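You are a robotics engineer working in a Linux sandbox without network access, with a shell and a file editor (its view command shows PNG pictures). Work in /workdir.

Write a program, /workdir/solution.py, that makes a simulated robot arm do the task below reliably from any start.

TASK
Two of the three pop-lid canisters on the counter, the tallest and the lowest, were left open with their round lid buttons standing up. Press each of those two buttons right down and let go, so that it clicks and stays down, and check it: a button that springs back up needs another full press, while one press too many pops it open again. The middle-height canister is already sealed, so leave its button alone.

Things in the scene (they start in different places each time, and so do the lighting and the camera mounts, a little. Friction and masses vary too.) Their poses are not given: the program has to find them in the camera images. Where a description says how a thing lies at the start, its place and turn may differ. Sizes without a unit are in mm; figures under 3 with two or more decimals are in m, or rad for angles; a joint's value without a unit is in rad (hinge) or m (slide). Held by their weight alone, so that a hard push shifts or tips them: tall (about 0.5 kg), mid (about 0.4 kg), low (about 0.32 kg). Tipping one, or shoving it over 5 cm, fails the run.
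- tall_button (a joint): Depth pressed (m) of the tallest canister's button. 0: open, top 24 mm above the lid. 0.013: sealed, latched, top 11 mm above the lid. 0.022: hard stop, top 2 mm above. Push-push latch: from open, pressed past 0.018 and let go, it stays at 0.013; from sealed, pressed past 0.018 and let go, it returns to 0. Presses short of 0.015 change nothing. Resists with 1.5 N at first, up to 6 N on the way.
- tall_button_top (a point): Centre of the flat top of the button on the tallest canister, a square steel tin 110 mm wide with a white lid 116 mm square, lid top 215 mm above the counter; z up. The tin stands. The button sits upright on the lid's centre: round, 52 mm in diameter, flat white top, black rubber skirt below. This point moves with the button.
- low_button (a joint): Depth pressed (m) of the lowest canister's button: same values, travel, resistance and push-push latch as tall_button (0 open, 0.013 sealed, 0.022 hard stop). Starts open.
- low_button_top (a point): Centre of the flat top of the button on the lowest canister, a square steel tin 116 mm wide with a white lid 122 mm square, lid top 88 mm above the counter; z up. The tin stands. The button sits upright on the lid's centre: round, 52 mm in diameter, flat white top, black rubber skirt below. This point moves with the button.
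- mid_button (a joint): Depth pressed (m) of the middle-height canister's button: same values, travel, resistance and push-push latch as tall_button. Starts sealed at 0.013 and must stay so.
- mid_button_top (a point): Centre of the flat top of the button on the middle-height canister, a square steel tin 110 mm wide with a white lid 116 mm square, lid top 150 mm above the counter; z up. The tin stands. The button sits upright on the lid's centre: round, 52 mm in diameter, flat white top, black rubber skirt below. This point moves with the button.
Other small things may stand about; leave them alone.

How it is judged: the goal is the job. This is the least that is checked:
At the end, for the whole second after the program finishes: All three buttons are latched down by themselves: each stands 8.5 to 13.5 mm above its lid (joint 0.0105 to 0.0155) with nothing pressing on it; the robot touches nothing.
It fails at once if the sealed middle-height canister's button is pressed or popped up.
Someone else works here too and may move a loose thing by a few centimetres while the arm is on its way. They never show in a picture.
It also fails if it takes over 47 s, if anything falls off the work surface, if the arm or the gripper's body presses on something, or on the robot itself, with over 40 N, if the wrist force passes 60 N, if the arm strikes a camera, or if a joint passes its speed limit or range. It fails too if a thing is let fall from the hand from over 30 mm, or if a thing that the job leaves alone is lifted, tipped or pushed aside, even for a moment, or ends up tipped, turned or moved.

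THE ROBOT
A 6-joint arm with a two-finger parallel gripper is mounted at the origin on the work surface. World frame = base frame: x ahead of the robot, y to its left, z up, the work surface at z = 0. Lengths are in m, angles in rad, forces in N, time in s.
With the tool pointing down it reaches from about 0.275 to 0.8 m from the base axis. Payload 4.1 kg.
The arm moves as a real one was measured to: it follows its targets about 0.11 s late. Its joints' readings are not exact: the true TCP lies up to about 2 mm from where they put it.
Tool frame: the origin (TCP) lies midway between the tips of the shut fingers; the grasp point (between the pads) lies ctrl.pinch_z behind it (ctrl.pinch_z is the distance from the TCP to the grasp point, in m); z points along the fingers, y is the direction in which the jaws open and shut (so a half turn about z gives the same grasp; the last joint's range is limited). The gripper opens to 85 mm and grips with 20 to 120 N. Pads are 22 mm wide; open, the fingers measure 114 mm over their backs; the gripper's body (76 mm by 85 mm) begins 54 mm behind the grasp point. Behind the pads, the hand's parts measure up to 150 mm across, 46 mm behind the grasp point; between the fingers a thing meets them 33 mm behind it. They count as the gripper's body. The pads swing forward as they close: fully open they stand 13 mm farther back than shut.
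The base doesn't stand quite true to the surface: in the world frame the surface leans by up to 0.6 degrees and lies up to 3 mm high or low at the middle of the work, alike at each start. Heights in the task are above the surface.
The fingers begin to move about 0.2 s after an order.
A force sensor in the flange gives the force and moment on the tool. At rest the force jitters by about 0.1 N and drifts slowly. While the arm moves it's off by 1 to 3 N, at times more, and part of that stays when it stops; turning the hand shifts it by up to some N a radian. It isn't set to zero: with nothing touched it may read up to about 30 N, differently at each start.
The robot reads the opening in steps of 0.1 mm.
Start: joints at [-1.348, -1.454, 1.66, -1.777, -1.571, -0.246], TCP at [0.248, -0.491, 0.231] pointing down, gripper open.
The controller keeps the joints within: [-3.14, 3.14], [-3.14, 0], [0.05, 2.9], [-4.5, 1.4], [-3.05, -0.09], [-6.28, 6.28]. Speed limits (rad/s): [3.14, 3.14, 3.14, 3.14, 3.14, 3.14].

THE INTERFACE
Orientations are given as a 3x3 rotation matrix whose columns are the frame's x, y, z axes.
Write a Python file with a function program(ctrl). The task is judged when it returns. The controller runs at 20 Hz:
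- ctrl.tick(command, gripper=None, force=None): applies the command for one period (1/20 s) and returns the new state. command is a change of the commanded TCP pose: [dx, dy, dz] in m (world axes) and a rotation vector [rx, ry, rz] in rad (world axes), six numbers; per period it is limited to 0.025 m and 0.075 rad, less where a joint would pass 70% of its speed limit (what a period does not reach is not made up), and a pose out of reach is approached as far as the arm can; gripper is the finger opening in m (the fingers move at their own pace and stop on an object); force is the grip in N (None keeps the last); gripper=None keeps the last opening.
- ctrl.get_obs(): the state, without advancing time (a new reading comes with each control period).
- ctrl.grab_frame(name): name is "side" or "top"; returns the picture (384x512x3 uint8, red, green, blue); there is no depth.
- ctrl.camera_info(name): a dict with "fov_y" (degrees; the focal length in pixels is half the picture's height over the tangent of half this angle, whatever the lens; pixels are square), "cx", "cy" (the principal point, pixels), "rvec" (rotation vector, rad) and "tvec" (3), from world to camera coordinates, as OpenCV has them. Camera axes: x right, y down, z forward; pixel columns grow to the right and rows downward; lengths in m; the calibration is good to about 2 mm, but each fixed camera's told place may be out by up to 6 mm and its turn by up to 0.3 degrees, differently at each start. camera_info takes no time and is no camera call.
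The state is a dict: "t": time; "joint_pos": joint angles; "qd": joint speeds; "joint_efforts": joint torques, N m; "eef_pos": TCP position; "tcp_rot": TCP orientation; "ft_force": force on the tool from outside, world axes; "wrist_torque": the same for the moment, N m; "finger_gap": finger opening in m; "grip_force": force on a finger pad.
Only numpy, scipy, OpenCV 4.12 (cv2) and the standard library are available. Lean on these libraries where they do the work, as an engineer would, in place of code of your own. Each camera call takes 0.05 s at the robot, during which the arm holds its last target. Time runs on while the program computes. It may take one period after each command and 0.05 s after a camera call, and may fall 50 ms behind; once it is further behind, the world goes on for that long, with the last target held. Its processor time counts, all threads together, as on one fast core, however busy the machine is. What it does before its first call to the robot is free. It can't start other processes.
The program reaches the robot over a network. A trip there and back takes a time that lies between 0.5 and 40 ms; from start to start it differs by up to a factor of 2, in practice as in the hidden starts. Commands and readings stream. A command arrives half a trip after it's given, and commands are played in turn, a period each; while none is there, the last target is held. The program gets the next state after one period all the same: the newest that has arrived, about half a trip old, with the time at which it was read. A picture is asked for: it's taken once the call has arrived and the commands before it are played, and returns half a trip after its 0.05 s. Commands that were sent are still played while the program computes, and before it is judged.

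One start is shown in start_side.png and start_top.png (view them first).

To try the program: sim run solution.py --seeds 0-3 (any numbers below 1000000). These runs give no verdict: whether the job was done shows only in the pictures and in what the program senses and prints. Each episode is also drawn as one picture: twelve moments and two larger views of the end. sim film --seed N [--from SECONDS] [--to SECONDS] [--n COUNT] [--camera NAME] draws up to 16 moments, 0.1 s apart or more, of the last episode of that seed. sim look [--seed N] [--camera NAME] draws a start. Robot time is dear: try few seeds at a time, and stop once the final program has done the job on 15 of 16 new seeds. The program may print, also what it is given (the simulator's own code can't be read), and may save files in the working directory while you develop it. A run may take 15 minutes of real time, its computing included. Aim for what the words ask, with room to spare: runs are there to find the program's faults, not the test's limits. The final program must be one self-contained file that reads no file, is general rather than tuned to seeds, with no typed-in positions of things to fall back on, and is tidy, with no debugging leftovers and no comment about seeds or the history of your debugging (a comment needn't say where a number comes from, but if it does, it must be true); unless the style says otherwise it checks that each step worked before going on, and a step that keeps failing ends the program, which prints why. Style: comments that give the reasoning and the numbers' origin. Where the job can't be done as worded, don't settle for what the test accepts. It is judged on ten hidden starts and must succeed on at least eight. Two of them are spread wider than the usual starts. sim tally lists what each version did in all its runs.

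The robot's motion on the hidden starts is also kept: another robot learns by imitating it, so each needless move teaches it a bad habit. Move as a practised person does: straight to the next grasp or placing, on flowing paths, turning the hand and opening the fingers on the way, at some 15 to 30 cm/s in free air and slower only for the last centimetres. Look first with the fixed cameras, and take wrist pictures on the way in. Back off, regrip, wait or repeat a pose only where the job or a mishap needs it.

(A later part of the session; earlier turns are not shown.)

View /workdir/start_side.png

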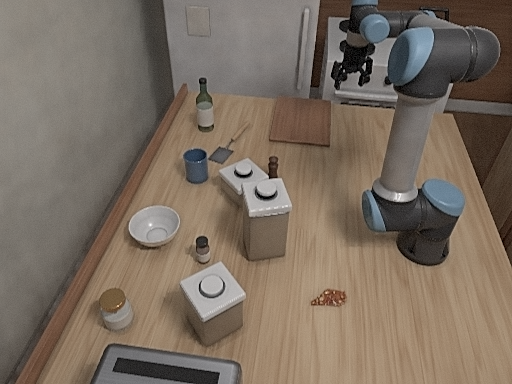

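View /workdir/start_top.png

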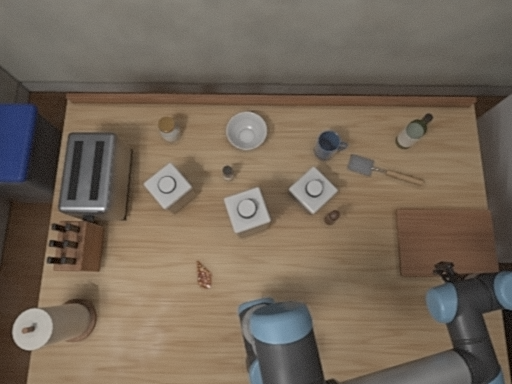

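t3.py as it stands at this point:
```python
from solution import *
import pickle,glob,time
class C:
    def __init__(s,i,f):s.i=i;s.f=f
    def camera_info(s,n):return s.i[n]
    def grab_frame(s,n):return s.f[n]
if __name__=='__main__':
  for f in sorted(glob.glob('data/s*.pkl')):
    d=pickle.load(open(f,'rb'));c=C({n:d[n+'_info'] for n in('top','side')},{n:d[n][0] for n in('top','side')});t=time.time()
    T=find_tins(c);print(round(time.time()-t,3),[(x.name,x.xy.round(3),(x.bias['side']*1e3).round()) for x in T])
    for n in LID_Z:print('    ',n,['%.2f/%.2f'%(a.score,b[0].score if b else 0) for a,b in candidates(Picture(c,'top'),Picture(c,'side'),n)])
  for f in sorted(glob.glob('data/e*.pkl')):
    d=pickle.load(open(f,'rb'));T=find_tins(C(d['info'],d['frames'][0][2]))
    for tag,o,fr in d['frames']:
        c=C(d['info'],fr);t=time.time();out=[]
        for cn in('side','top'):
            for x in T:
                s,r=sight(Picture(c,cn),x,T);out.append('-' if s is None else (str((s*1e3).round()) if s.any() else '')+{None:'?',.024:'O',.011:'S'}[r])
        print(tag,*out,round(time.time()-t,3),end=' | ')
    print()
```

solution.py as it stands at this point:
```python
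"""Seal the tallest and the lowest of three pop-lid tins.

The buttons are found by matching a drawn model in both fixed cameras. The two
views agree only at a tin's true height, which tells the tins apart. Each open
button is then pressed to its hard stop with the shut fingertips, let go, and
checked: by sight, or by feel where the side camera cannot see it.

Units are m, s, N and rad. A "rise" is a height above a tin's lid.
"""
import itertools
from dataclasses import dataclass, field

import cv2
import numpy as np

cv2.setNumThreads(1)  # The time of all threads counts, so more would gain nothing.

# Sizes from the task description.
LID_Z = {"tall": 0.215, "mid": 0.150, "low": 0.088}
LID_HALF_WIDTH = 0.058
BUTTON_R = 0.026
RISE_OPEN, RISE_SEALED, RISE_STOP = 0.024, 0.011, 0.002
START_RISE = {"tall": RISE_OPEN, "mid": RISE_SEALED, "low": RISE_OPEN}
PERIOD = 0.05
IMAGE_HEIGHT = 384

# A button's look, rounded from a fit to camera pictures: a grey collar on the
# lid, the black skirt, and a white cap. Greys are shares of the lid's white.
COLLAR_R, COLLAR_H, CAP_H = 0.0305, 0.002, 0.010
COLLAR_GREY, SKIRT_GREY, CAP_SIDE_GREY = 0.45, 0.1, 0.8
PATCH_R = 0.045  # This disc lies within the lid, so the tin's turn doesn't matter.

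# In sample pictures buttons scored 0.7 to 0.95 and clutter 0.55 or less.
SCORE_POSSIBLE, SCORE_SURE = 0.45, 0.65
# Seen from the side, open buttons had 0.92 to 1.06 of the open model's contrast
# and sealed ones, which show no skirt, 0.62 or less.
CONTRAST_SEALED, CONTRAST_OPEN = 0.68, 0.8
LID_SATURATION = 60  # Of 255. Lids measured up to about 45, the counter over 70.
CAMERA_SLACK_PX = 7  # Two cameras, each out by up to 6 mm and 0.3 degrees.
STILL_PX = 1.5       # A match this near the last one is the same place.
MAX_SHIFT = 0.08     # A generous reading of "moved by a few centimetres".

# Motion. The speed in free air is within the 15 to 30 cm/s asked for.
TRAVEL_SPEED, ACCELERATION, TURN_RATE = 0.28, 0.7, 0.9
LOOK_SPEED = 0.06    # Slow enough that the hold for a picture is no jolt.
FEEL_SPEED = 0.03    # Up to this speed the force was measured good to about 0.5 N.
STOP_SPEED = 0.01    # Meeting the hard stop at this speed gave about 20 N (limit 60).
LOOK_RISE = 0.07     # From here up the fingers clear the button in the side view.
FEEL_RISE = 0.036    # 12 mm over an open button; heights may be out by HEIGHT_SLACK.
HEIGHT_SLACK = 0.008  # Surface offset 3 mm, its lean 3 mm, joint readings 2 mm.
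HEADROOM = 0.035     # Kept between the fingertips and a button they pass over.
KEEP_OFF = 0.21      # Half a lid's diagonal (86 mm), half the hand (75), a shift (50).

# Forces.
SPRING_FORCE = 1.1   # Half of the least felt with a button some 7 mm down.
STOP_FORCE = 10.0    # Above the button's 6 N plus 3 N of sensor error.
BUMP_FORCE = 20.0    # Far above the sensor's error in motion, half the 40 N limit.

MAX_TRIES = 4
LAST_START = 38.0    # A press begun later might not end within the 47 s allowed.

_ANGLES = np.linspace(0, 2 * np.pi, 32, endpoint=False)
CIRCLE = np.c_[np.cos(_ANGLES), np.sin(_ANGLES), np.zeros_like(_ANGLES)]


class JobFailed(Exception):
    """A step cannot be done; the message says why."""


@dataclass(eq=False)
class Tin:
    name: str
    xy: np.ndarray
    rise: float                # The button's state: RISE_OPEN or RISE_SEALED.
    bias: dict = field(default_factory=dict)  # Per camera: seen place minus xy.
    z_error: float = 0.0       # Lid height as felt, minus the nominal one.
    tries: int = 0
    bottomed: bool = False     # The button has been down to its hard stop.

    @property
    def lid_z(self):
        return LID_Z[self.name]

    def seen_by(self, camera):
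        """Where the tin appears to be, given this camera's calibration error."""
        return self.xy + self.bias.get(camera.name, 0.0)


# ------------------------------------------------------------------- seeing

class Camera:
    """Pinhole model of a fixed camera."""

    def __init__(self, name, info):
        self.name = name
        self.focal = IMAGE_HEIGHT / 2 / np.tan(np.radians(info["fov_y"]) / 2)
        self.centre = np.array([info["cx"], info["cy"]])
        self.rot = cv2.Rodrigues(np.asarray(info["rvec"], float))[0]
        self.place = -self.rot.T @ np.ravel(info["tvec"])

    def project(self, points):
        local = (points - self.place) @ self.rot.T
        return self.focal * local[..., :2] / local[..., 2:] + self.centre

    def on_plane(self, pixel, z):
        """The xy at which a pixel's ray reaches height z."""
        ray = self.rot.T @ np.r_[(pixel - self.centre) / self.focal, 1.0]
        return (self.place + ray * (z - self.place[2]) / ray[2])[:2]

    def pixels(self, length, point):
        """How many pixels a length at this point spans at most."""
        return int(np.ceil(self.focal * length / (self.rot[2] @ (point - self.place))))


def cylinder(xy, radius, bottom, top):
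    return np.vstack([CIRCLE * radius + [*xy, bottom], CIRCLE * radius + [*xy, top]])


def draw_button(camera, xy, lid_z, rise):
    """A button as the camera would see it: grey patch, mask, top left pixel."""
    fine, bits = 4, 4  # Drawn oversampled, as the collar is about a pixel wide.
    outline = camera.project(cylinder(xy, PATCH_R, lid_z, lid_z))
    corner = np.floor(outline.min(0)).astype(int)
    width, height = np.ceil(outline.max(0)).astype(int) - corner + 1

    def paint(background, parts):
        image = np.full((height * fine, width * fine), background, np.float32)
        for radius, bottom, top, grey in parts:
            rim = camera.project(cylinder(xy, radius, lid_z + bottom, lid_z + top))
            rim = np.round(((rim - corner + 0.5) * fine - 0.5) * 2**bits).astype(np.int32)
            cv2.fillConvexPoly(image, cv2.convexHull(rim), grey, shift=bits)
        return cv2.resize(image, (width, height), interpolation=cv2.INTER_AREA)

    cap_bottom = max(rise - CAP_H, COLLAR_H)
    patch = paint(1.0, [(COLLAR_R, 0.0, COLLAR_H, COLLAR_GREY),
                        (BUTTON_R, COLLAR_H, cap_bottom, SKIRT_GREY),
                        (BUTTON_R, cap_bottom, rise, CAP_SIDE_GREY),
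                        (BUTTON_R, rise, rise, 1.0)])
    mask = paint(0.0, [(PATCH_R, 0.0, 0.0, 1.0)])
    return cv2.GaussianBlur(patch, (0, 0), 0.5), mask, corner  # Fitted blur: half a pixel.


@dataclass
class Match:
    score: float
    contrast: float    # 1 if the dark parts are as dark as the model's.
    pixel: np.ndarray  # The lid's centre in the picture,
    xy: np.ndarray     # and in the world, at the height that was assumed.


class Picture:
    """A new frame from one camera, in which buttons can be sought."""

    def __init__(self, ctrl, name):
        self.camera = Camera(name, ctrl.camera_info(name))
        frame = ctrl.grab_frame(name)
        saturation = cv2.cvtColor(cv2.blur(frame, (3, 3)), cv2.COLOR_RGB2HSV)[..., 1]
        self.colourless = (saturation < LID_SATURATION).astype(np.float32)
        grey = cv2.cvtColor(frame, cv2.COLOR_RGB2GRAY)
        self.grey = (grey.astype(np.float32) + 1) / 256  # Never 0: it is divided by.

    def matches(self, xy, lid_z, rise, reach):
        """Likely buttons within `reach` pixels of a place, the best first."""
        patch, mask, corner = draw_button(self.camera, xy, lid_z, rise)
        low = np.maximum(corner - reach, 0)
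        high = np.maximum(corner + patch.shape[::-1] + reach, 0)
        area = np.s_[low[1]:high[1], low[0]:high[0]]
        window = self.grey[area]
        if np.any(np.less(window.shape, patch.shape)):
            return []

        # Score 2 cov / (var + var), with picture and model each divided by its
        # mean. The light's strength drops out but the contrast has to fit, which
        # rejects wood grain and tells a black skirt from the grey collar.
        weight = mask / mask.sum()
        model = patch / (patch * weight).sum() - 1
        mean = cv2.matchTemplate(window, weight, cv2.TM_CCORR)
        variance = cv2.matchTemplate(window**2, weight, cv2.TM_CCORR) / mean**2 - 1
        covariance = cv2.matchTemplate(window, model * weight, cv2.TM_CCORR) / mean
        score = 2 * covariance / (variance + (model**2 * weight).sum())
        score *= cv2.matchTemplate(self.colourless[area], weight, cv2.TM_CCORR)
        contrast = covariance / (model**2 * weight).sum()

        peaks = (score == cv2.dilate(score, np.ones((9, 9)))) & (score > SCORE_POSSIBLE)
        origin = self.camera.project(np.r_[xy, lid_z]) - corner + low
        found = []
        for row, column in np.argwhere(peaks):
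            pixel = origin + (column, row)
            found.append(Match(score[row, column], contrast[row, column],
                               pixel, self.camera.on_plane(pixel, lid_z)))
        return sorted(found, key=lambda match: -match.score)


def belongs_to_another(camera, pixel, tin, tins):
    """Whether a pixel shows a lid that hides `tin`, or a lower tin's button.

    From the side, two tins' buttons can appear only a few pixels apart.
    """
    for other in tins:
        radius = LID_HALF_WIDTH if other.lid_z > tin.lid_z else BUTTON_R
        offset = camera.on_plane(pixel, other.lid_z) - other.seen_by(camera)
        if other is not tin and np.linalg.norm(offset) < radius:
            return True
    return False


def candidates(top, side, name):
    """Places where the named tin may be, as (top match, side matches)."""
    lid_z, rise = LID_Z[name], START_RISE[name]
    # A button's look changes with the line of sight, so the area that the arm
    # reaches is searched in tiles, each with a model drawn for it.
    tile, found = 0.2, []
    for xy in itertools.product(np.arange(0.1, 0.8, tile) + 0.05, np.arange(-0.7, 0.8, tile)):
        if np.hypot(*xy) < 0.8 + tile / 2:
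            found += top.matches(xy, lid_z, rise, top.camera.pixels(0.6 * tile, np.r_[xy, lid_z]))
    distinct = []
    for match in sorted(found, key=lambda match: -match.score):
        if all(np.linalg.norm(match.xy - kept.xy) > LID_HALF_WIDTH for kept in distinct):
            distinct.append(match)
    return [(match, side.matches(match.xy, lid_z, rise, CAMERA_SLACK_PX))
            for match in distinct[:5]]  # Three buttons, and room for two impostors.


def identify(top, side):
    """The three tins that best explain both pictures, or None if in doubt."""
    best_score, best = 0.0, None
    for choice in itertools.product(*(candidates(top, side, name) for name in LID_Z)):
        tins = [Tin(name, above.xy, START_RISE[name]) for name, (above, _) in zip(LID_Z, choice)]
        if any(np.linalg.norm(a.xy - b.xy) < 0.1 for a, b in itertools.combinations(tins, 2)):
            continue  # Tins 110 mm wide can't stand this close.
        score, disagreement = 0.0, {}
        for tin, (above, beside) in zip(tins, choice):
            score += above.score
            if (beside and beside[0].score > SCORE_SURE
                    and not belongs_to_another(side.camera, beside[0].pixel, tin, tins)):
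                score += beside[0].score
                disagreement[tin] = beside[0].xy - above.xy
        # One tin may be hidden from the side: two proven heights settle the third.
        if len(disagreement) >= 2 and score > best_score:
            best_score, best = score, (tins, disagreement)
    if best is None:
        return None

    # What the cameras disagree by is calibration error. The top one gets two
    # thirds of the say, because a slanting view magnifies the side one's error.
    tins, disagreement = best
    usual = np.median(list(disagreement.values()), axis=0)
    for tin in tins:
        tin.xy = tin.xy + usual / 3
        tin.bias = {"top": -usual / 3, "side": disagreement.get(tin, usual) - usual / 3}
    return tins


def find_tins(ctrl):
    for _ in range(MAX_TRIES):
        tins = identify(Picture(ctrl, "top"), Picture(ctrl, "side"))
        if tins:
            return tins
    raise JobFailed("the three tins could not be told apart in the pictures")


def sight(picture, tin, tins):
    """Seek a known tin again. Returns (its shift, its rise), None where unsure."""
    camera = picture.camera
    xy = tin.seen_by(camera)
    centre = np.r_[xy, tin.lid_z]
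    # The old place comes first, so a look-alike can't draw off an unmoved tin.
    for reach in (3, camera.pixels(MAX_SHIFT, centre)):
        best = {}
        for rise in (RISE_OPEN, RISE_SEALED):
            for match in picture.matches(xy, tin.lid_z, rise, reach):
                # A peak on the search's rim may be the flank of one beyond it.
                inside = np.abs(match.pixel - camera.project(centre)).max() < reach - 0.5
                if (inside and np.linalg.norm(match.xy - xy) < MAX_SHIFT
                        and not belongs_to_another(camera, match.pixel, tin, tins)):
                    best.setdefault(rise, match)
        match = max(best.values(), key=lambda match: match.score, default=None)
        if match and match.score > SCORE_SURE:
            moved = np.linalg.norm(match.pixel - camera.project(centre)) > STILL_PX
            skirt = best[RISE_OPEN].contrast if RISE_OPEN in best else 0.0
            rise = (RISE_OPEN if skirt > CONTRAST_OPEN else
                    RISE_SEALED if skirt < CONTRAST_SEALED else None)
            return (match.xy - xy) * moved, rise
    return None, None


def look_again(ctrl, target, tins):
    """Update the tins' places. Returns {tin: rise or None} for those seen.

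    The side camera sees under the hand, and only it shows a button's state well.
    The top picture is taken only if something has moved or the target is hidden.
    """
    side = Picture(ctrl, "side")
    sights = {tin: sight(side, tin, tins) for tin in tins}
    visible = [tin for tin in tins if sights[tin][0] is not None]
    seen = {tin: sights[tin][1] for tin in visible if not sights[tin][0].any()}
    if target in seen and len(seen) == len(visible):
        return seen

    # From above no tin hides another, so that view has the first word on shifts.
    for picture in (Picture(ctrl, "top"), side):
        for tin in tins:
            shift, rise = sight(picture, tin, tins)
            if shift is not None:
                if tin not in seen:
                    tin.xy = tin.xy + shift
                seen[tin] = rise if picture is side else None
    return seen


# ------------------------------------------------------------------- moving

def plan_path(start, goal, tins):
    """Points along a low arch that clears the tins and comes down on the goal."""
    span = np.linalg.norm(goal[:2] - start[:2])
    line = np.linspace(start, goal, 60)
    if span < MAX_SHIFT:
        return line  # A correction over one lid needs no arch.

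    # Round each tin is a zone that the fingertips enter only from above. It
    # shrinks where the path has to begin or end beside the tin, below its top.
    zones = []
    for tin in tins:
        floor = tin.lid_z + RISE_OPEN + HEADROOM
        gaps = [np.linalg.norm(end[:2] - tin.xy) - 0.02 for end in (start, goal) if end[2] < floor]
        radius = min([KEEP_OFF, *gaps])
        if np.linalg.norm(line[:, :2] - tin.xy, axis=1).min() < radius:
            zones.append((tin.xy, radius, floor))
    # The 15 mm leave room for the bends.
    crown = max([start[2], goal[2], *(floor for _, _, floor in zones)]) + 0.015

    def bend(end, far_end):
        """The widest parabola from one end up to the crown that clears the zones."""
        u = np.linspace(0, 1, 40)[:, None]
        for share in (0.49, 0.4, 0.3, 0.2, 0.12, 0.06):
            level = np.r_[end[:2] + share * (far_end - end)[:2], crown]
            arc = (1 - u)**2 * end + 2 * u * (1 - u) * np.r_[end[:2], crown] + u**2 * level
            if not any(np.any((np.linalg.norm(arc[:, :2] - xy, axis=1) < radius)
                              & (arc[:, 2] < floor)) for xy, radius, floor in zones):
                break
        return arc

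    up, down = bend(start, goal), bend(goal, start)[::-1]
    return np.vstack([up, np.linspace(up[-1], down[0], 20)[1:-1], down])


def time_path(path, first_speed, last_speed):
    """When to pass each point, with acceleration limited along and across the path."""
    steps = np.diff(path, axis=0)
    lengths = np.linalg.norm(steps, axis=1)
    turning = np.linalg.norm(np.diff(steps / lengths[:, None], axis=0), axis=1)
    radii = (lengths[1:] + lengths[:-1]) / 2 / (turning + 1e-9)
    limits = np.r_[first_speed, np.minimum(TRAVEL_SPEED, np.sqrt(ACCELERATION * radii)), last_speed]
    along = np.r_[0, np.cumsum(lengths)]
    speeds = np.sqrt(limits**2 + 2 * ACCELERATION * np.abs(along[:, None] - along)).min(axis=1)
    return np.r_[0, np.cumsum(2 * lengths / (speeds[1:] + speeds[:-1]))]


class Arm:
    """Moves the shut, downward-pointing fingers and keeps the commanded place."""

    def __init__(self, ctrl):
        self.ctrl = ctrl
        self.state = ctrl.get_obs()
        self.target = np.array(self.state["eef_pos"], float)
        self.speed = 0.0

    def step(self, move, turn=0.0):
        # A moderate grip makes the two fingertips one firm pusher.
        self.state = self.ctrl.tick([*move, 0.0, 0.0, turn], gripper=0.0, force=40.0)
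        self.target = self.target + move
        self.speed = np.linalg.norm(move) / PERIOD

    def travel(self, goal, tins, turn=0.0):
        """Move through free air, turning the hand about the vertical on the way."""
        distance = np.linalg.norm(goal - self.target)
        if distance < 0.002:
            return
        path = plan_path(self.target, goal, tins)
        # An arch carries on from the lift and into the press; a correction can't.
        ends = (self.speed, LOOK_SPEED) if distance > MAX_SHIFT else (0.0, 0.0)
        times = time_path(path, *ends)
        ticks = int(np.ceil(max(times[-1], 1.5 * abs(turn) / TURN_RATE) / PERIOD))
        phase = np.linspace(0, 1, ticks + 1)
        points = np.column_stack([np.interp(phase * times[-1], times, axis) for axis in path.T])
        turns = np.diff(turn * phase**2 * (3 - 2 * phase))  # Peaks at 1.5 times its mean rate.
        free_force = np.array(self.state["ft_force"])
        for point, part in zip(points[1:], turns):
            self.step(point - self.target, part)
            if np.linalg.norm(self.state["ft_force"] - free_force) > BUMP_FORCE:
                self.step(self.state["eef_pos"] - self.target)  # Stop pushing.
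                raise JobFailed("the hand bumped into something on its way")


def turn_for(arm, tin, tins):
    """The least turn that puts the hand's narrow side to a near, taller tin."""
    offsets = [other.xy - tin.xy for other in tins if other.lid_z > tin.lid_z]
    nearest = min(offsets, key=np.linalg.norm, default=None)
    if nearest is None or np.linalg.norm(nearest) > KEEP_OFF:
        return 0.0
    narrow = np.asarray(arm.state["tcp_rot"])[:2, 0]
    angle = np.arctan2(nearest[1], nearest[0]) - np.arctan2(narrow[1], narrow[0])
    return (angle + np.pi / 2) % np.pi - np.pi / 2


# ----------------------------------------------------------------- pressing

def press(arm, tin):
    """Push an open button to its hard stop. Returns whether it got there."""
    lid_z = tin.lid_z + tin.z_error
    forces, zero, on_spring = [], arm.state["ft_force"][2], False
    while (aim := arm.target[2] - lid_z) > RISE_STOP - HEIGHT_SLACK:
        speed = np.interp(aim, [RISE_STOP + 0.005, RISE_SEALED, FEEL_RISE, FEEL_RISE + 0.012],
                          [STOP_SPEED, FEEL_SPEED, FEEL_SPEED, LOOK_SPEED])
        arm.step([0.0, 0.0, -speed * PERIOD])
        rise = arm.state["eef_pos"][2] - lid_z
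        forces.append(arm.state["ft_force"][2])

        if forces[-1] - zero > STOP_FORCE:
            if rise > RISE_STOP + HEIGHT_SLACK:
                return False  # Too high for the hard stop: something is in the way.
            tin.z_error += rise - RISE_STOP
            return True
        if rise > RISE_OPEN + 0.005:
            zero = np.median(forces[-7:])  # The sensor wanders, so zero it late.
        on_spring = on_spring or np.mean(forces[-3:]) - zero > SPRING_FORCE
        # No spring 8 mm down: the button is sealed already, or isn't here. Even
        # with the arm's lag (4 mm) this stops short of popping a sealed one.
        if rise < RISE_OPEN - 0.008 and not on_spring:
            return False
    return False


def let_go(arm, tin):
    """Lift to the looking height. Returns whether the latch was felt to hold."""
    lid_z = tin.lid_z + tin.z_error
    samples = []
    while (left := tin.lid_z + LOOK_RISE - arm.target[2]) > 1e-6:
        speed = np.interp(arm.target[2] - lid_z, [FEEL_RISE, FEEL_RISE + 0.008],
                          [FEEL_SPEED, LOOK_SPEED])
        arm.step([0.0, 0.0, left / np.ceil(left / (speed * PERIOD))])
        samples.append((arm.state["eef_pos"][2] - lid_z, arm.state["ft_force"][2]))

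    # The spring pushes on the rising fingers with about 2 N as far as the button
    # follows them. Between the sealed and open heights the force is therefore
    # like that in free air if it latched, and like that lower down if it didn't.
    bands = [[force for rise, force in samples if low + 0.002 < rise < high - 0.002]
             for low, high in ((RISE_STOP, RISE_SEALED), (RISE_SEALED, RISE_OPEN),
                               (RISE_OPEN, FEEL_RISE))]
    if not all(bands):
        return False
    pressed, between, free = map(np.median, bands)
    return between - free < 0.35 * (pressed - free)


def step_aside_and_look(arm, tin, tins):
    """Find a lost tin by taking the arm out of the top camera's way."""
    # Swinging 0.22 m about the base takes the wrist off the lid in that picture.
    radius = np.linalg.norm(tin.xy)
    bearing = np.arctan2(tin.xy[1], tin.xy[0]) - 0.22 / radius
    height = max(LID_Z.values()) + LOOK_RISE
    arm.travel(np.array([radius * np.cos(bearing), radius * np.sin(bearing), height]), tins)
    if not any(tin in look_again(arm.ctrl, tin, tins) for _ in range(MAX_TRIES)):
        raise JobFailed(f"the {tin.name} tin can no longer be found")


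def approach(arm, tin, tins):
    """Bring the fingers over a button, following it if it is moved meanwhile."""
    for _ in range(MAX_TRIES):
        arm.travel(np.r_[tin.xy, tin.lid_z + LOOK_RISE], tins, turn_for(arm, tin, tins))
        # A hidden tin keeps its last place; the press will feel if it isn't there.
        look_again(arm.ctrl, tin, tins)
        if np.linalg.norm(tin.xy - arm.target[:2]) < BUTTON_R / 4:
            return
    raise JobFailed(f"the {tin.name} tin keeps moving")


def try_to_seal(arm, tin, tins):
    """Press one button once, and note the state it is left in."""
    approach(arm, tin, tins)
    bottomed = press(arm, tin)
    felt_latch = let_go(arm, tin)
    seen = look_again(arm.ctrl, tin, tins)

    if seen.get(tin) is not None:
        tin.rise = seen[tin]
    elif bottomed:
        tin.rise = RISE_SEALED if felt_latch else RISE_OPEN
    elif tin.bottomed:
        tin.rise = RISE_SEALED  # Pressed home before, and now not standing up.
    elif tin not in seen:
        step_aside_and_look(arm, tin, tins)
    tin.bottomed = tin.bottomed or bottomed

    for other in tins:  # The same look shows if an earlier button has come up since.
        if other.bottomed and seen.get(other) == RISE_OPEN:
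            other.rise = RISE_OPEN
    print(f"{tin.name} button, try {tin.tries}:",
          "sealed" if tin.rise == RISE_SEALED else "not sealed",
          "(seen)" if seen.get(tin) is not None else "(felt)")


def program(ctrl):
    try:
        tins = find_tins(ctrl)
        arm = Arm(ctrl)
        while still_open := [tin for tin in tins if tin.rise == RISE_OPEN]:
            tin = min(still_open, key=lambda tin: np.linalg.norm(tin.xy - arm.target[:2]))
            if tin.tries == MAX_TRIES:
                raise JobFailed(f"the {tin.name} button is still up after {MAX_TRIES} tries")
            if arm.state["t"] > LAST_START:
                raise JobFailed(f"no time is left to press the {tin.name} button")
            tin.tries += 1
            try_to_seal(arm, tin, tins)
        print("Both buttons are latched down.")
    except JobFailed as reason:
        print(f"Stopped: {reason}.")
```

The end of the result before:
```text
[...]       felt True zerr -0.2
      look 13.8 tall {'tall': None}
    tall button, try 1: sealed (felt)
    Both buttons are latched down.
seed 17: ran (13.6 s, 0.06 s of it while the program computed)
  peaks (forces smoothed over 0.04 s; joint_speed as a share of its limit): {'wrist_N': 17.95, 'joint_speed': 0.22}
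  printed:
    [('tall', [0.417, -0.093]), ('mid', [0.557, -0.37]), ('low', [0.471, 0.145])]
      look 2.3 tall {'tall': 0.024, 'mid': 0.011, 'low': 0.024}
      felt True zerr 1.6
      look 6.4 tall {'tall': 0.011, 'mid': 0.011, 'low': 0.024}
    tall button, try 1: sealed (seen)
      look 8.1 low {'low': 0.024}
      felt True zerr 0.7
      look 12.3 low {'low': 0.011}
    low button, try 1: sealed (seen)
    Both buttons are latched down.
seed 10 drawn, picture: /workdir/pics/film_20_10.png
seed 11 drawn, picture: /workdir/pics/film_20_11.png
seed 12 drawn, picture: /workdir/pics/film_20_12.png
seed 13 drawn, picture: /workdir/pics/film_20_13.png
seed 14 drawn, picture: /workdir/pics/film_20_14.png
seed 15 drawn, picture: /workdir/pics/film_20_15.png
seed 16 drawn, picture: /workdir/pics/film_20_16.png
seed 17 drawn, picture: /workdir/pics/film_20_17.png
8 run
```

```bash
cd /workdir; cat > t5.py <<'E'
from t3 import *
import sys
rows=[];fs=sorted(glob.glob('data/r*.pkl'))[-int(sys.argv[1]):];pl=np.full((len(fs)*170,1500,3),255,np.uint8)
for k,f in enumerate(fs):
    d=pickle.load(open(f,'rb'));F=d['frames'];T=find_tins(C(d['info'],{n:i for n,_,i in F[:2]}));row=[]
    S=[i for n,_,i in F if n=='side'];S=S[:3]+S[-2:]
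    for x in T:
        o=[]
        for i in S:
            p=Picture(C(d['info'],{'side':i}),'side');xy=x.seen_by(p.camera)
            o.append('/'.join('%.2f,%.2f'%(m[0].score,m[0].contrast) if m else '-' for m in [p.matches(xy,x.lid_z,r,3) for r in(.024,.011)]))
            u,v=p.camera.project(np.r_[xy,x.lid_z]).astype(int)
            if x.name!='mid' or i is S[0] or i is S[-1]:row.append(i[v-35:v+25,u-30:u+30,::-1])
        if len(sys.argv)>2:print(k,x.name,x.xy.round(2),'  '.join(o))
    rows.append(np.hstack(row))
    t=np.array([o['t'] for _,o in d['log']]);P=np.array([o['eef_pos'] for _,o in d['log']]);v=np.linalg.norm(np.diff(P,axis=0),axis=1)/np.maximum(np.diff(t),.01)
    cv2.polylines(pl,[np.c_[t[1:]*50,k*170+160-v*500].astype(np.int32)],0,(255,0,0))
    cv2.polylines(pl,[np.c_[1250+P[:,1]*450,k*170+165-P[:,2]*450].astype(np.int32)],0,(0,0,255))
    for x in T:cv2.rectangle(pl,(int(1250+(x.xy[1]-.06)*450),k*170+165),(int(1250+(x.xy[1]+.06)*450),int(k*170+165-x.lid_z*450)),(0,0,0))
cv2.imwrite('z.png',cv2.resize(np.vstack(rows),None,fx=2.6 if len(fs)<9 else 2,fy=2.6 if len(fs)<9 else 2,interpolation=cv2.INTER_CUBIC));cv2.imwrite('f.png',pl)
E
python3 t5.py 8 v
```

View /workdir/z.png

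View /workdir/f.png

```text
0 tall [ 0.43 -0.22] 0.92,0.84/0.61,1.86  0.93,0.85/0.59,1.83  0.57,0.34/0.86,0.99  -/-  -/-
0 mid [0.57 0.22] 0.60,0.38/0.89,0.91  0.60,0.38/0.89,0.92  0.60,0.38/0.89,0.92  0.60,0.38/0.89,0.90  0.60,0.38/0.89,0.91
0 low [0.49 0.02] 0.87,0.69/0.76,1.41  0.87,0.69/0.75,1.43  0.87,0.69/0.75,1.42  0.87,0.70/0.75,1.45  0.58,0.36/0.84,0.93
1 tall [ 0.58 -0.22] 0.86,0.87/0.54,1.95  0.84,0.87/0.53,1.97  0.63,0.43/0.80,1.34  -/-  -/-
1 mid [0.58 0.32] 0.76,0.59/0.88,1.29  0.74,0.61/0.82,1.35  0.74,0.61/0.82,1.35  0.76,0.63/0.83,1.38  0.76,0.63/0.83,1.39
1 low [0.58 0.07] 0.92,0.90/0.63,1.69  0.88,0.86/0.64,1.68  0.87,0.86/0.64,1.69  0.89,0.87/0.62,1.67  0.70,0.52/0.80,1.30
2 tall [0.5 0.3] 0.96,0.96/0.68,1.62  0.96,0.96/0.68,1.62  0.96,0.96/0.68,1.62  0.95,0.95/0.68,1.60  0.64,0.47/0.80,1.12
2 mid [0.54 0.04] 0.67,0.45/0.87,1.15  0.66,0.44/0.87,1.15  0.66,0.44/0.86,1.14  -/-  -/-
2 low [ 0.57 -0.24] 0.94,0.99/0.58,2.21  0.94,1.00/0.57,2.22  0.63,0.41/0.82,1.13  -/-  -/-
3 tall [0.56 0.39] 0.89,1.14/0.53,1.69  0.90,1.13/0.54,1.67  0.90,1.13/0.54,1.67  0.90,1.12/0.55,1.66  0.88,0.79/0.77,1.50
3 mid [0.53 0.04] 0.78,0.55/0.72,1.08  0.79,0.56/0.72,1.12  0.79,0.57/0.71,1.14  0.81,0.58/0.72,1.14  0.81,0.58/0.73,1.14
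3 low [ 0.66 -0.15] 0.90,1.11/0.46,2.13  0.90,1.11/0.46,2.14  0.76,0.52/0.82,1.23  -/-  -/-
4 tall [0.52 0.07] 0.90,1.07/0.51,1.98  0.90,1.06/0.52,1.97  0.90,1.07/0.52,1.99  0.90,1.07/0.51,1.98  0.79,0.59/0.83,1.43
4 mid [0.46 0.35] 0.86,0.75/0.84,1.45  0.86,0.75/0.83,1.44  0.85,0.75/0.83,1.44  0.85,0.74/0.83,1.44  0.85,0.75/0.84,1.44
4 low [ 0.59 -0.18] 0.92,1.10/0.50,2.29  0.92,1.09/0.51,2.26  0.77,0.56/0.80,1.46  -/-  -/-
5 tall [ 0.44 -0.22] 0.93,1.12/0.46,2.26  0.89,1.17/-  0.75,0.57/0.74,1.51  -/-  -/-
5 mid [0.41 0.36] 0.87,0.77/0.83,1.46  0.85,0.80/0.79,1.51  0.85,0.80/0.79,1.51  0.85,0.79/0.79,1.51  0.85,0.79/0.79,1.50
5 low [0.45 0.02] 0.92,1.10/0.55,2.05  0.90,1.12/0.53,2.11  0.90,1.13/0.53,2.12  0.90,1.10/0.53,2.04  0.78,0.64/0.74,1.48
6 tall [ 0.42 -0.09] 0.96,0.97/0.59,2.07  0.95,0.97/0.58,2.06  0.59,0.37/0.91,1.14  -/-  -/-
6 mid [ 0.56 -0.37] 0.59,0.37/0.87,1.16  0.61,0.40/0.81,1.22  0.61,0.39/0.81,1.20  -/-  -/-
6 low [0.47 0.15] 0.95,0.99/0.65,1.78  0.94,0.98/0.65,1.78  0.94,0.98/0.65,1.78  0.94,0.97/0.65,1.75  0.66,0.48/0.82,1.19
7 tall [0.55 0.33] 0.90,1.10/0.54,1.65  0.90,1.09/0.54,1.64  0.90,1.09/0.54,1.64  0.89,1.10/0.53,1.64  0.88,0.74/0.83,1.40
7 mid [0.58 0.01] 0.82,0.61/0.83,1.46  0.72,0.54/0.78,1.38  0.73,0.55/0.78,1.40  -/-  -/-
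7 low [ 0.69 -0.21] 0.95,1.08/0.51,2.18  0.92,1.07/0.50,2.17  0.78,0.60/0.70,1.40  -/-  -/-
```

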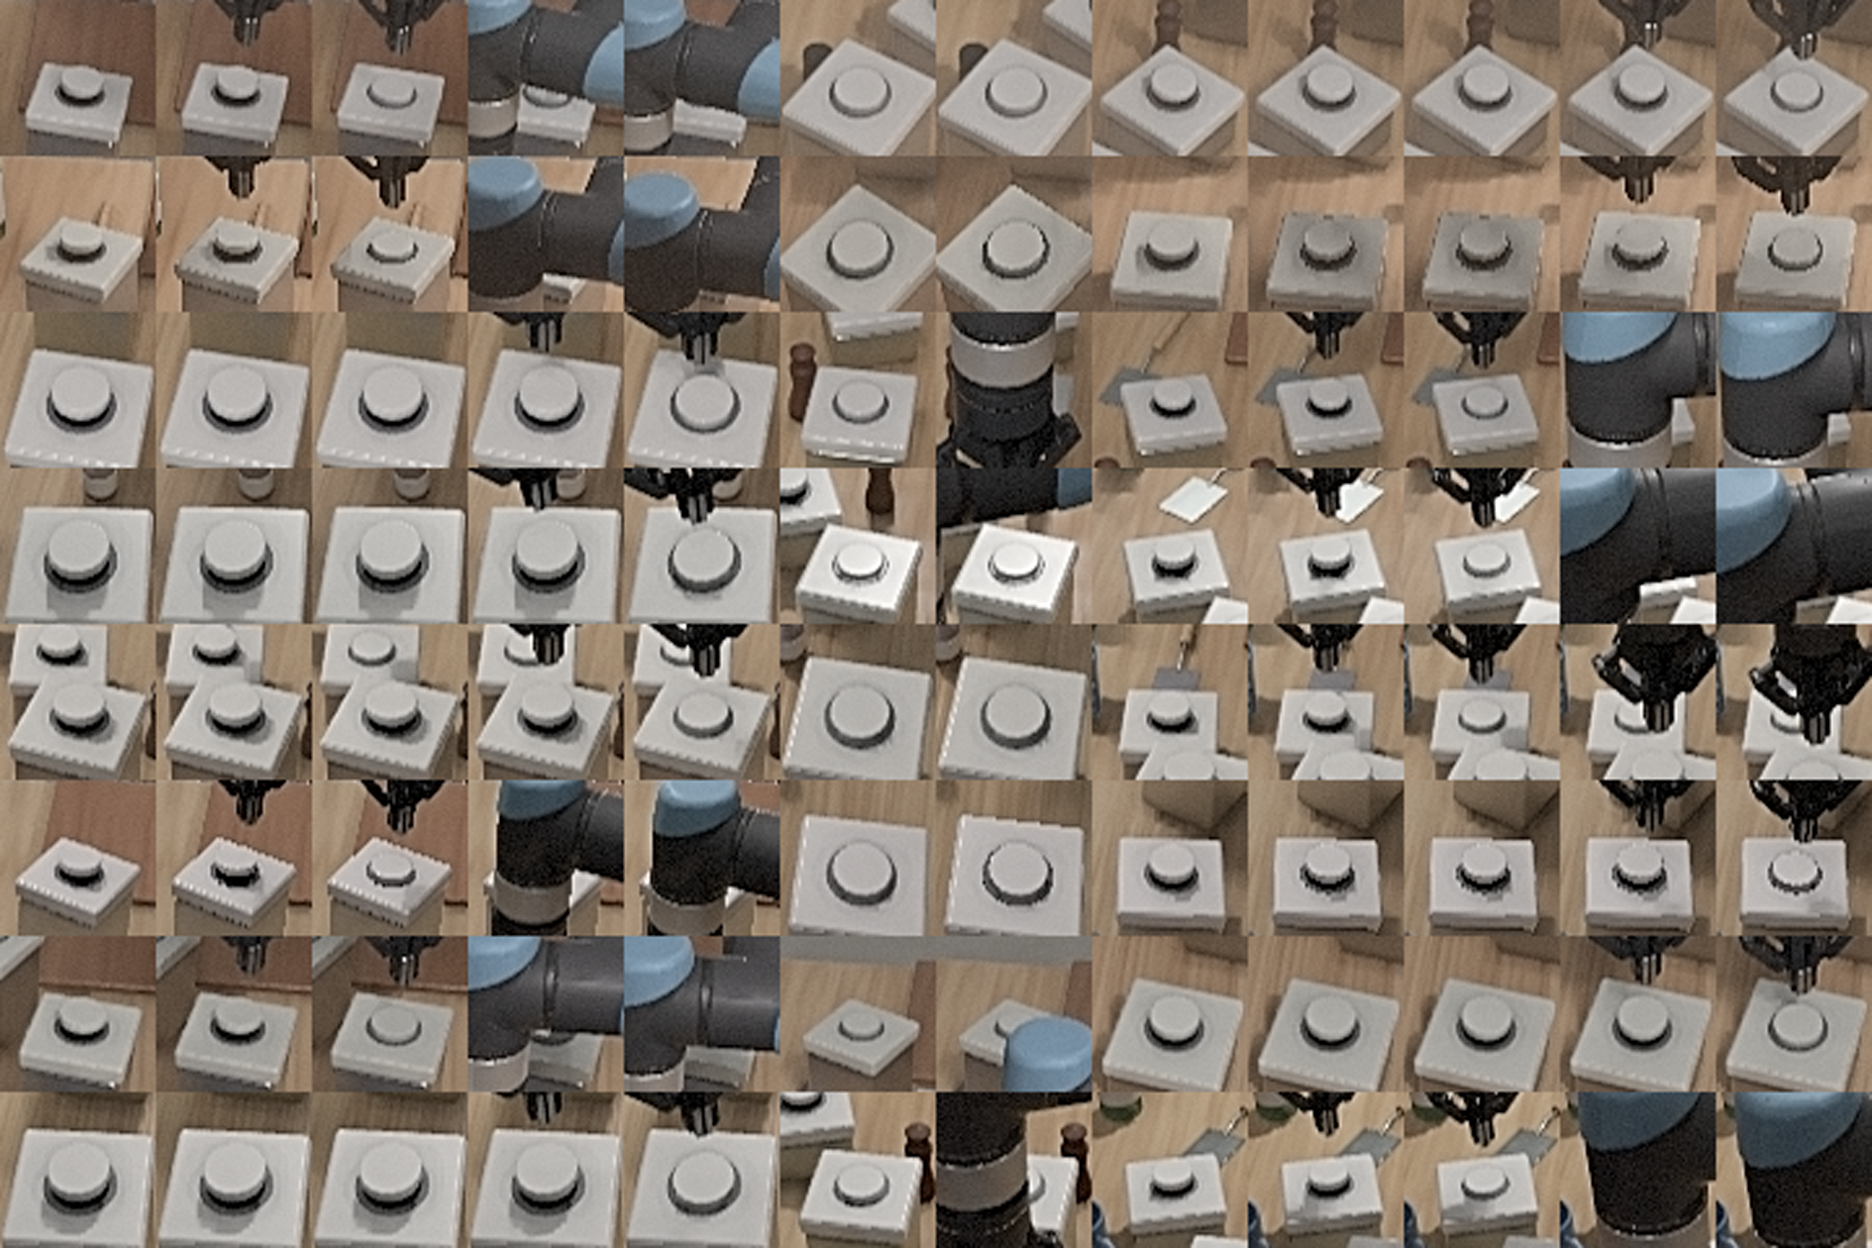

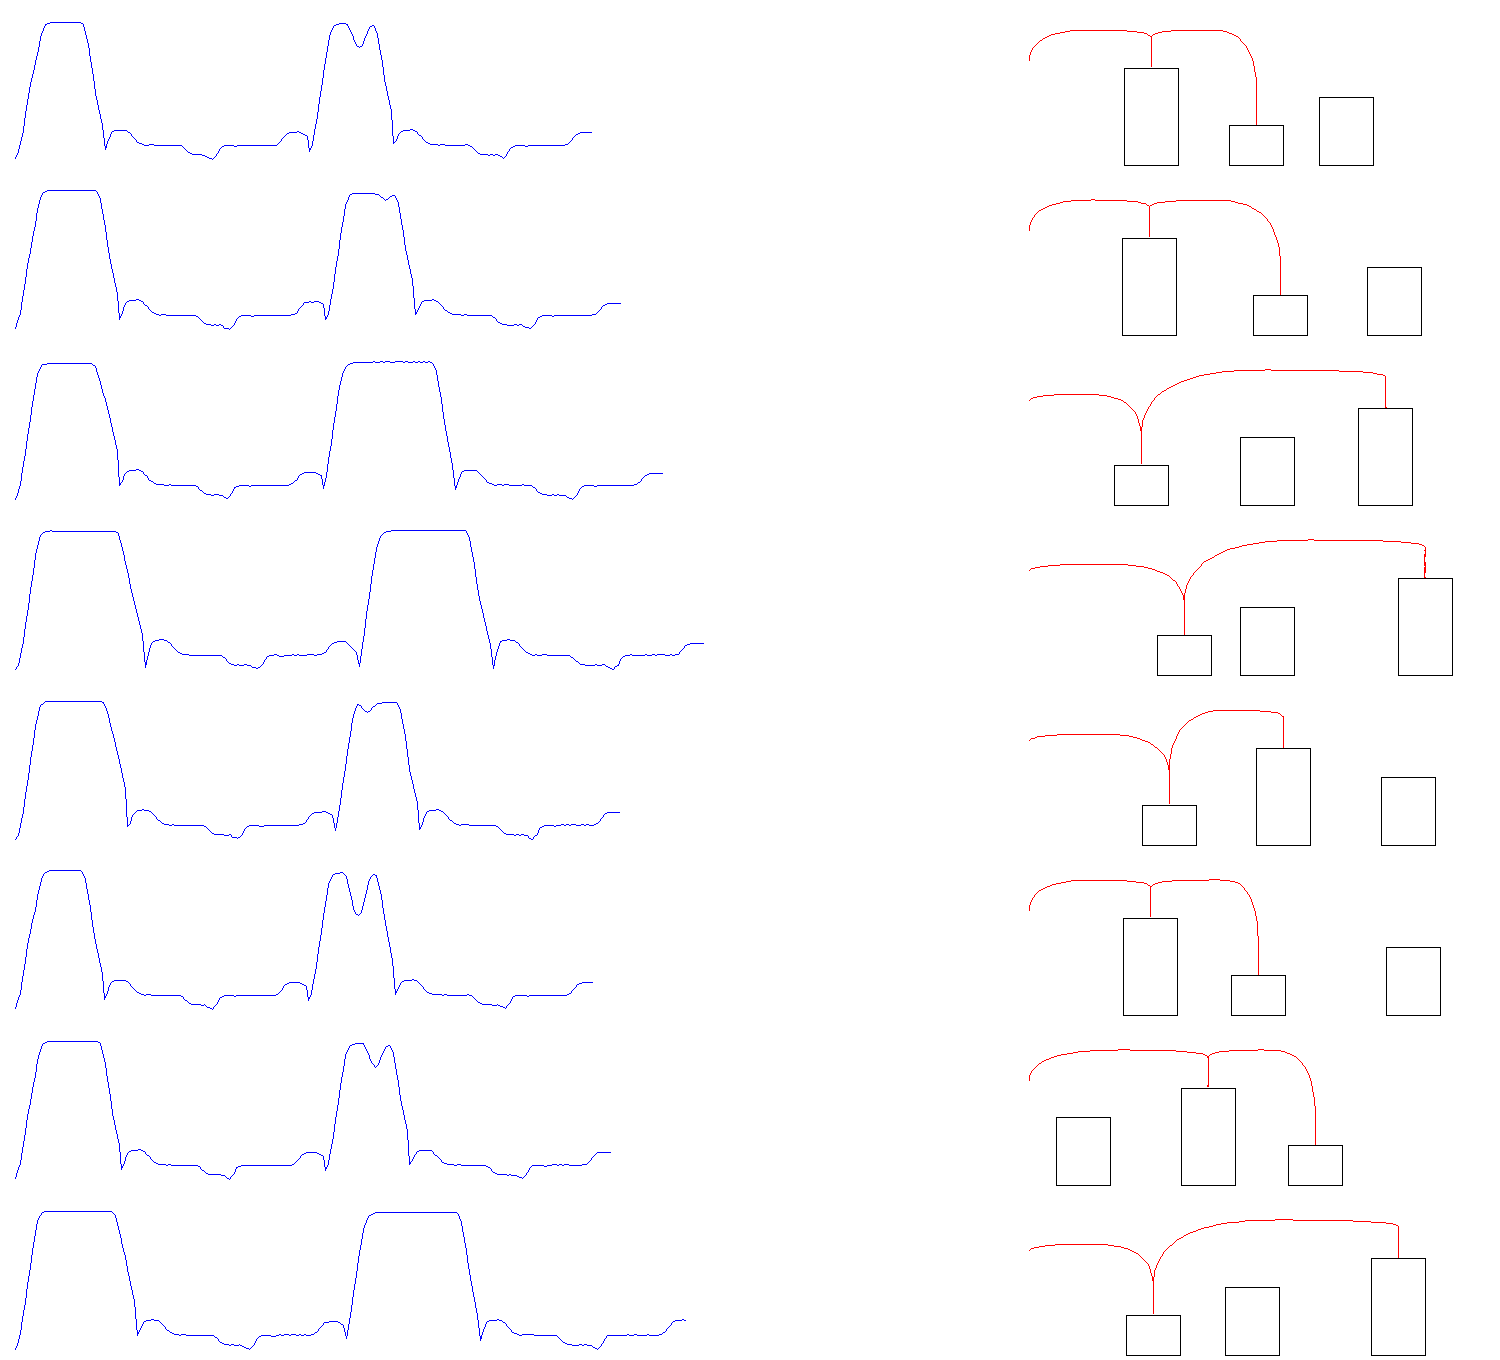

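```bash
cd /workdir; python3 - <<'E'
s=open('solution.py').read()
def rep(a,b):
    global s
    assert s.count(a)==1,a
    s=s.replace(a,b)
rep('''# Seen from the side, open buttons had 0.92 to 1.06 of the open model's contrast
# and sealed ones, which show no skirt, 0.62 or less.
CONTRAST_SEALED, CONTRAST_OPEN = 0.68, 0.8
''','''# Sealing hides the black skirt. In sample side pictures that left a button 0.7 or
# less of its contrast, while one that stayed open kept about 0.95 or more.
CONTRAST_SEALED, CONTRAST_OPEN = 0.77, 0.88
''')
rep('''    z_error: float''','''    open_contrast: float = 0.0  # From the side, before any press; 0 if not seen.
    z_error: float''')
rep('''Returns (its shift, its rise), None where unsure.''','''Returns (its shift, its skirt's contrast) or two Nones.''')
a=s.index('        match = max(best.values()');b=s.index('    return None, None')
s=s[:a]+'''        sure = [match for match in best.values() if match.score > SCORE_SURE]
        if sure:
            moved = all(np.linalg.norm(match.pixel - camera.project(centre)) > STILL_PX
                        for match in sure)
            shift = max(sure, key=lambda match: match.score).xy - xy
            return shift * moved, best[RISE_OPEN].contrast if RISE_OPEN in best else 0.0
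'''+s[b:]
rep('''Returns {tin: rise or None} for those seen.

    The side camera sees under the hand, and only it shows a button's state well.
    The top picture is taken only if something has moved or the target is hidden.''','''Returns {tin: skirt contrast} for those seen.

    The side camera sees under the hand, and only it shows the skirt well: a tin
    seen from above alone has the contrast None. The top picture is taken only
    if something has moved or the target is hidden.''')
rep("shift, rise = sight(picture","shift, contrast = sight(picture")
rep("seen[tin] = rise if","seen[tin] = contrast if")
rep('''# ------------------------------------------------------------------- moving''','''def rise_seen(tin, contrast):
    """A pressed button's state as the side view shows it, or None if unclear.

    Contrast depends on the lighting, so the button is compared with itself.
    """
    if contrast is None or not tin.open_contrast:
        return None
    kept = contrast / tin.open_contrast
    return RISE_OPEN if kept > CONTRAST_OPEN else RISE_SEALED if kept < CONTRAST_SEALED else None


# ------------------------------------------------------------------- moving''')
rep('''def plan_path(start, goal, tins):
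    """Points along a low arch that clears the tins and comes down on the goal."""''','''def plan_path(start, goal, tins, lifting):
    """Points along a low arch that clears the tins and comes down on the goal.

    A hand that is `lifting` off a button carries on upward; one at rest heads
    for the goal at once.
    """''')
rep('''    # The 15 mm leave room for the bends.
    crown = max([start[2], goal[2], *(floor for _, _, floor in zones)]) + 0.015

    def bend(end, far_end):''','''    room = 0.015  # For the bend between moving level and moving up or down.
    crown = max(start[2] + room * lifting, goal[2] + room, *(floor + room for _, _, floor in zones))

    def bend(end, far_end, upright):''')
rep('''            arc = (1 - u)**2 * end + 2 * u * (1 - u) * np.r_[end[:2], crown] + u**2 * level''','''            knee = np.r_[(end if upright else (end + level) / 2)[:2], crown]
            arc = (1 - u)**2 * end + 2 * u * (1 - u) * knee + u**2 * level''')
rep("bend(start, goal), bend(goal, start)[::-1]","bend(start, goal, lifting), bend(goal, start, True)[::-1]")
rep("        self.speed = 0.0\n","        self.lift_speed = 0.0\n")
rep("self.speed = np.linalg.norm(move) / PERIOD","self.lift_speed = max(move[2], 0.0) / PERIOD")
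rep("plan_path(self.target, goal, tins)","plan_path(self.target, goal, tins, self.lift_speed > 0)")
rep("(self.speed, LOOK_SPEED)","(self.lift_speed, LOOK_SPEED)")
rep('''        look_again(arm.ctrl, tin, tins)
        if np''','''        contrast = look_again(arm.ctrl, tin, tins).get(tin)
        if contrast and tin.tries == 1:
            tin.open_contrast = contrast
        if np''')
rep('''    seen = look_again(arm.ctrl, tin, tins)

''','''    seen = {other: rise_seen(other, contrast)
            for other, contrast in look_again(arm.ctrl, tin, tins).items()}

''')
open('solution.py','w').write(s)
E
cat > inj.py <<'E'

_p2=press;_f2=find_tins;_s2=sight;_l2=let_go
def press(a,t):
    if 'short' in MODE and t.tries==1:
        while a.target[2]>t.lid_z+.0135:a.step([0,0,-.0015])
        print('  injected short press');return True
    r=_p2(a,t);print('  press',r,'lowest aim %.1f'%((a.target[2]-t.lid_z-t.z_error)*1e3));return r
def find_tins(c):
    T=_f2(c)
    if 'moved' in MODE:
        T[0].xy=T[0].xy+[.03,-.03];T[2].xy=T[2].xy+[-.04,.03]
    return T
def sight(p,t,T):
    return (None,None) if 'hidden' in MODE and t.name=='low' and p.camera.name=='side' else _s2(p,t,T)
def let_go(a,t):
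    return _l2(a,t) and not('doubt' in MODE and t.tries==1)
E
i=0; for m in "short:20" "moved:1" "hidden moved:3" "hidden doubt:12"; do (cat solution.py wrap.py; echo "MODE='${m%:*}'"; cat inj.py) > inj$i.py; echo "== $m"; sim run inj$i.py --seeds ${m#*:}; i=$((i+1)); done; python3 t5.py 4
```

View /workdir/z.png

```text
== short:20
seed 20: ran (20.25 s, 0.06 s of it while the program computed)
  peaks (forces smoothed over 0.04 s; joint_speed as a share of its limit): {'wrist_N': 17.28, 'joint_speed': 0.21}
  printed:
    [('tall', [0.587, -0.377]), ('mid', [0.464, 0.247]), ('low', [0.537, -0.127])]
      look 2.0 tall {'tall': np.float32(1.0281298), 'mid': np.float32(0.59521854), 'low': np.float32(1.0822705)}
      injected short press
      felt False zerr 0.0
      look 5.5 tall {'tall': np.float32(1.021337), 'mid': np.float32(0.5941887), 'low': np.float32(1.0805122)}
    tall button, try 1: not sealed (seen)
      look 5.5 tall {'tall': np.float32(1.0294124), 'mid': np.float32(0.5942387), 'low': np.float32(1.0841547)}
      press True lowest aim -0.0
      felt True zerr 2.0
      look 9.6 tall {'tall': np.float32(0.46809354), 'mid': np.float32(0.59362596), 'low': np.float32(1.0740666)}
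    tall button, try 2: sealed (seen)
      look 11.3 low {'mid': np.float32(0.69967747), 'low': np.float32(1.0726082)}
      injected short press
      felt False zerr 0.0
      look 14.7 low {'mid': np.float32(0.70071656), 'low': np.float32(1.0695049)}
    low button, try 1: not sealed (seen)
      look 14.8 low {'mid': np.float32(0.6986157), 'low': np.float32(1.0704376)}
      press True lowest aim 0.2
      felt True zerr 1.3
      look 18.9 low {'mid': np.float32(0.7035604), 'low': np.float32(0.55757576)}
    low button, try 2: sealed (seen)
    Both buttons are latched down.
seed 20 drawn, picture: /workdir/pics/film_21_20.png
1 run
== moved:1
seed 1: ran (14.02 s, 0.05 s of it while the program computed)
  peaks (forces smoothed over 0.04 s; joint_speed as a share of its limit): {'wrist_N': 15.97, 'joint_speed': 0.28}
  printed:
    [('tall', [0.499, -0.06]), ('mid', [0.536, 0.253]), ('low', [0.573, -0.296])]
      look 2.2 low {'mid': np.float32(0.5381364), 'tall': np.float32(0.95313835), 'low': np.float32(1.0261148)} MOVED tall [-28.  30.] MOVED low [ 39. -31.]
      look 2.8 low {'tall': np.float32(0.95669353), 'mid': np.float32(0.53689504), 'low': np.float32(1.0734478)}
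      press True lowest aim 0.1
      felt True zerr 1.9
      look 6.9 low {'tall': np.float32(0.95294535), 'mid': np.float32(0.5354747), 'low': np.float32(0.4726555)}
    low button, try 1: sealed (seen)
      look 8.6 tall {'tall': np.float32(0.95359933), 'mid': np.float32(0.5386779), 'low': np.float32(0.36607668)}
      press True lowest aim 0.3
      felt True zerr 1.2
      look 12.7 tall {'tall': np.float32(0.3956593), 'mid': np.float32(0.53689677), 'low': np.float32(0.36577156)}
    tall button, try 1: sealed (seen)
    Both buttons are latched down.
seed 1 drawn, picture: /workdir/pics/film_22_1.png
1 run
== hidden moved:3
seed 3: ran (19.35 s, 0.05 s of it while the program computed)
  peaks (forces smoothed over 0.04 s; joint_speed as a share of its limit): {'wrist_N': 18.67, 'joint_speed': 0.22}
  printed:
    [('tall', [0.491, -0.02]), ('mid', [0.615, 0.198]), ('low', [0.406, -0.288])]
      look 1.8 low {'mid': np.float32(0.4909907), 'tall': np.float32(0.94063705)} MOVED tall [-28.  32.]
      press False lowest aim 11.3
      felt False zerr 0.0
      look 4.9 low {'tall': np.float32(0.9393535), 'mid': np.float32(0.49175173)}
      look 6.5 low {'tall': np.float32(0.9436468), 'mid': np.float32(0.49635905), 'low': None} MOVED low [ 40. -29.]
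    low button, try 1: not sealed (felt)
      look 8.1 low {'tall': np.float32(0.9408166), 'mid': np.float32(0.49129608)}
      press True lowest aim 0.3
      felt True zerr 2.2
      look 12.2 low {'tall': np.float32(0.9365417), 'mid': np.float32(0.49372798)}
    low button, try 2: sealed (felt)
      look 13.9 tall {'tall': np.float32(0.9405457), 'mid': np.float32(0.4914302)}
      press True lowest aim 0.4
      felt True zerr 1.1
      look 18.0 tall {'tall': np.float32(0.36245957), 'mid': np.float32(0.48914808)}
    tall button, try 1: sealed (seen)
    Both buttons are latched down.
seed 3 drawn, picture: /workdir/pics/film_23_3.png
1 run
== hidden doubt:12
seed 12: ran (18.72 s, 0.06 s of it while the program computed)
  peaks (forces smoothed over 0.04 s; joint_speed as a share of its limit): {'wrist_N': 18.03, 'joint_speed': 0.17}
  printed:
    [('tall', [0.565, 0.389]), ('mid', [0.534, 0.039]), ('low', [0.655, -0.146])]
      look 2.8 low {'tall': np.float32(1.1308064), 'mid': np.float32(0.56157047)}
      press True lowest aim -0.1
      felt True zerr 1.1
      look 7.0 low {'tall': np.float32(1.1266922), 'mid': np.float32(0.5701742)}
    low button, try 1: not sealed (felt)
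      look 7.2 low {'tall': np.float32(1.1306678), 'mid': np.float32(0.564555)}
      press False lowest aim 10.7
      felt False zerr 1.1
      look 10.3 low {'tall': np.float32(1.1299787), 'mid': np.float32(0.57125086)}
    low button, try 2: sealed (felt)
      look 12.9 tall {'tall': np.float32(1.1209067), 'mid': np.float32(0.5858121)}
      press True lowest aim -0.4
      felt True zerr -0.5
      look 17.4 tall {'tall': np.float32(0.79000205), 'mid': np.float32(0.58325577)}
    tall button, try 1: sealed (seen)
    Both buttons are latched down.
seed 12 drawn, picture: /workdir/pics/film_24_12.png
1 run
```

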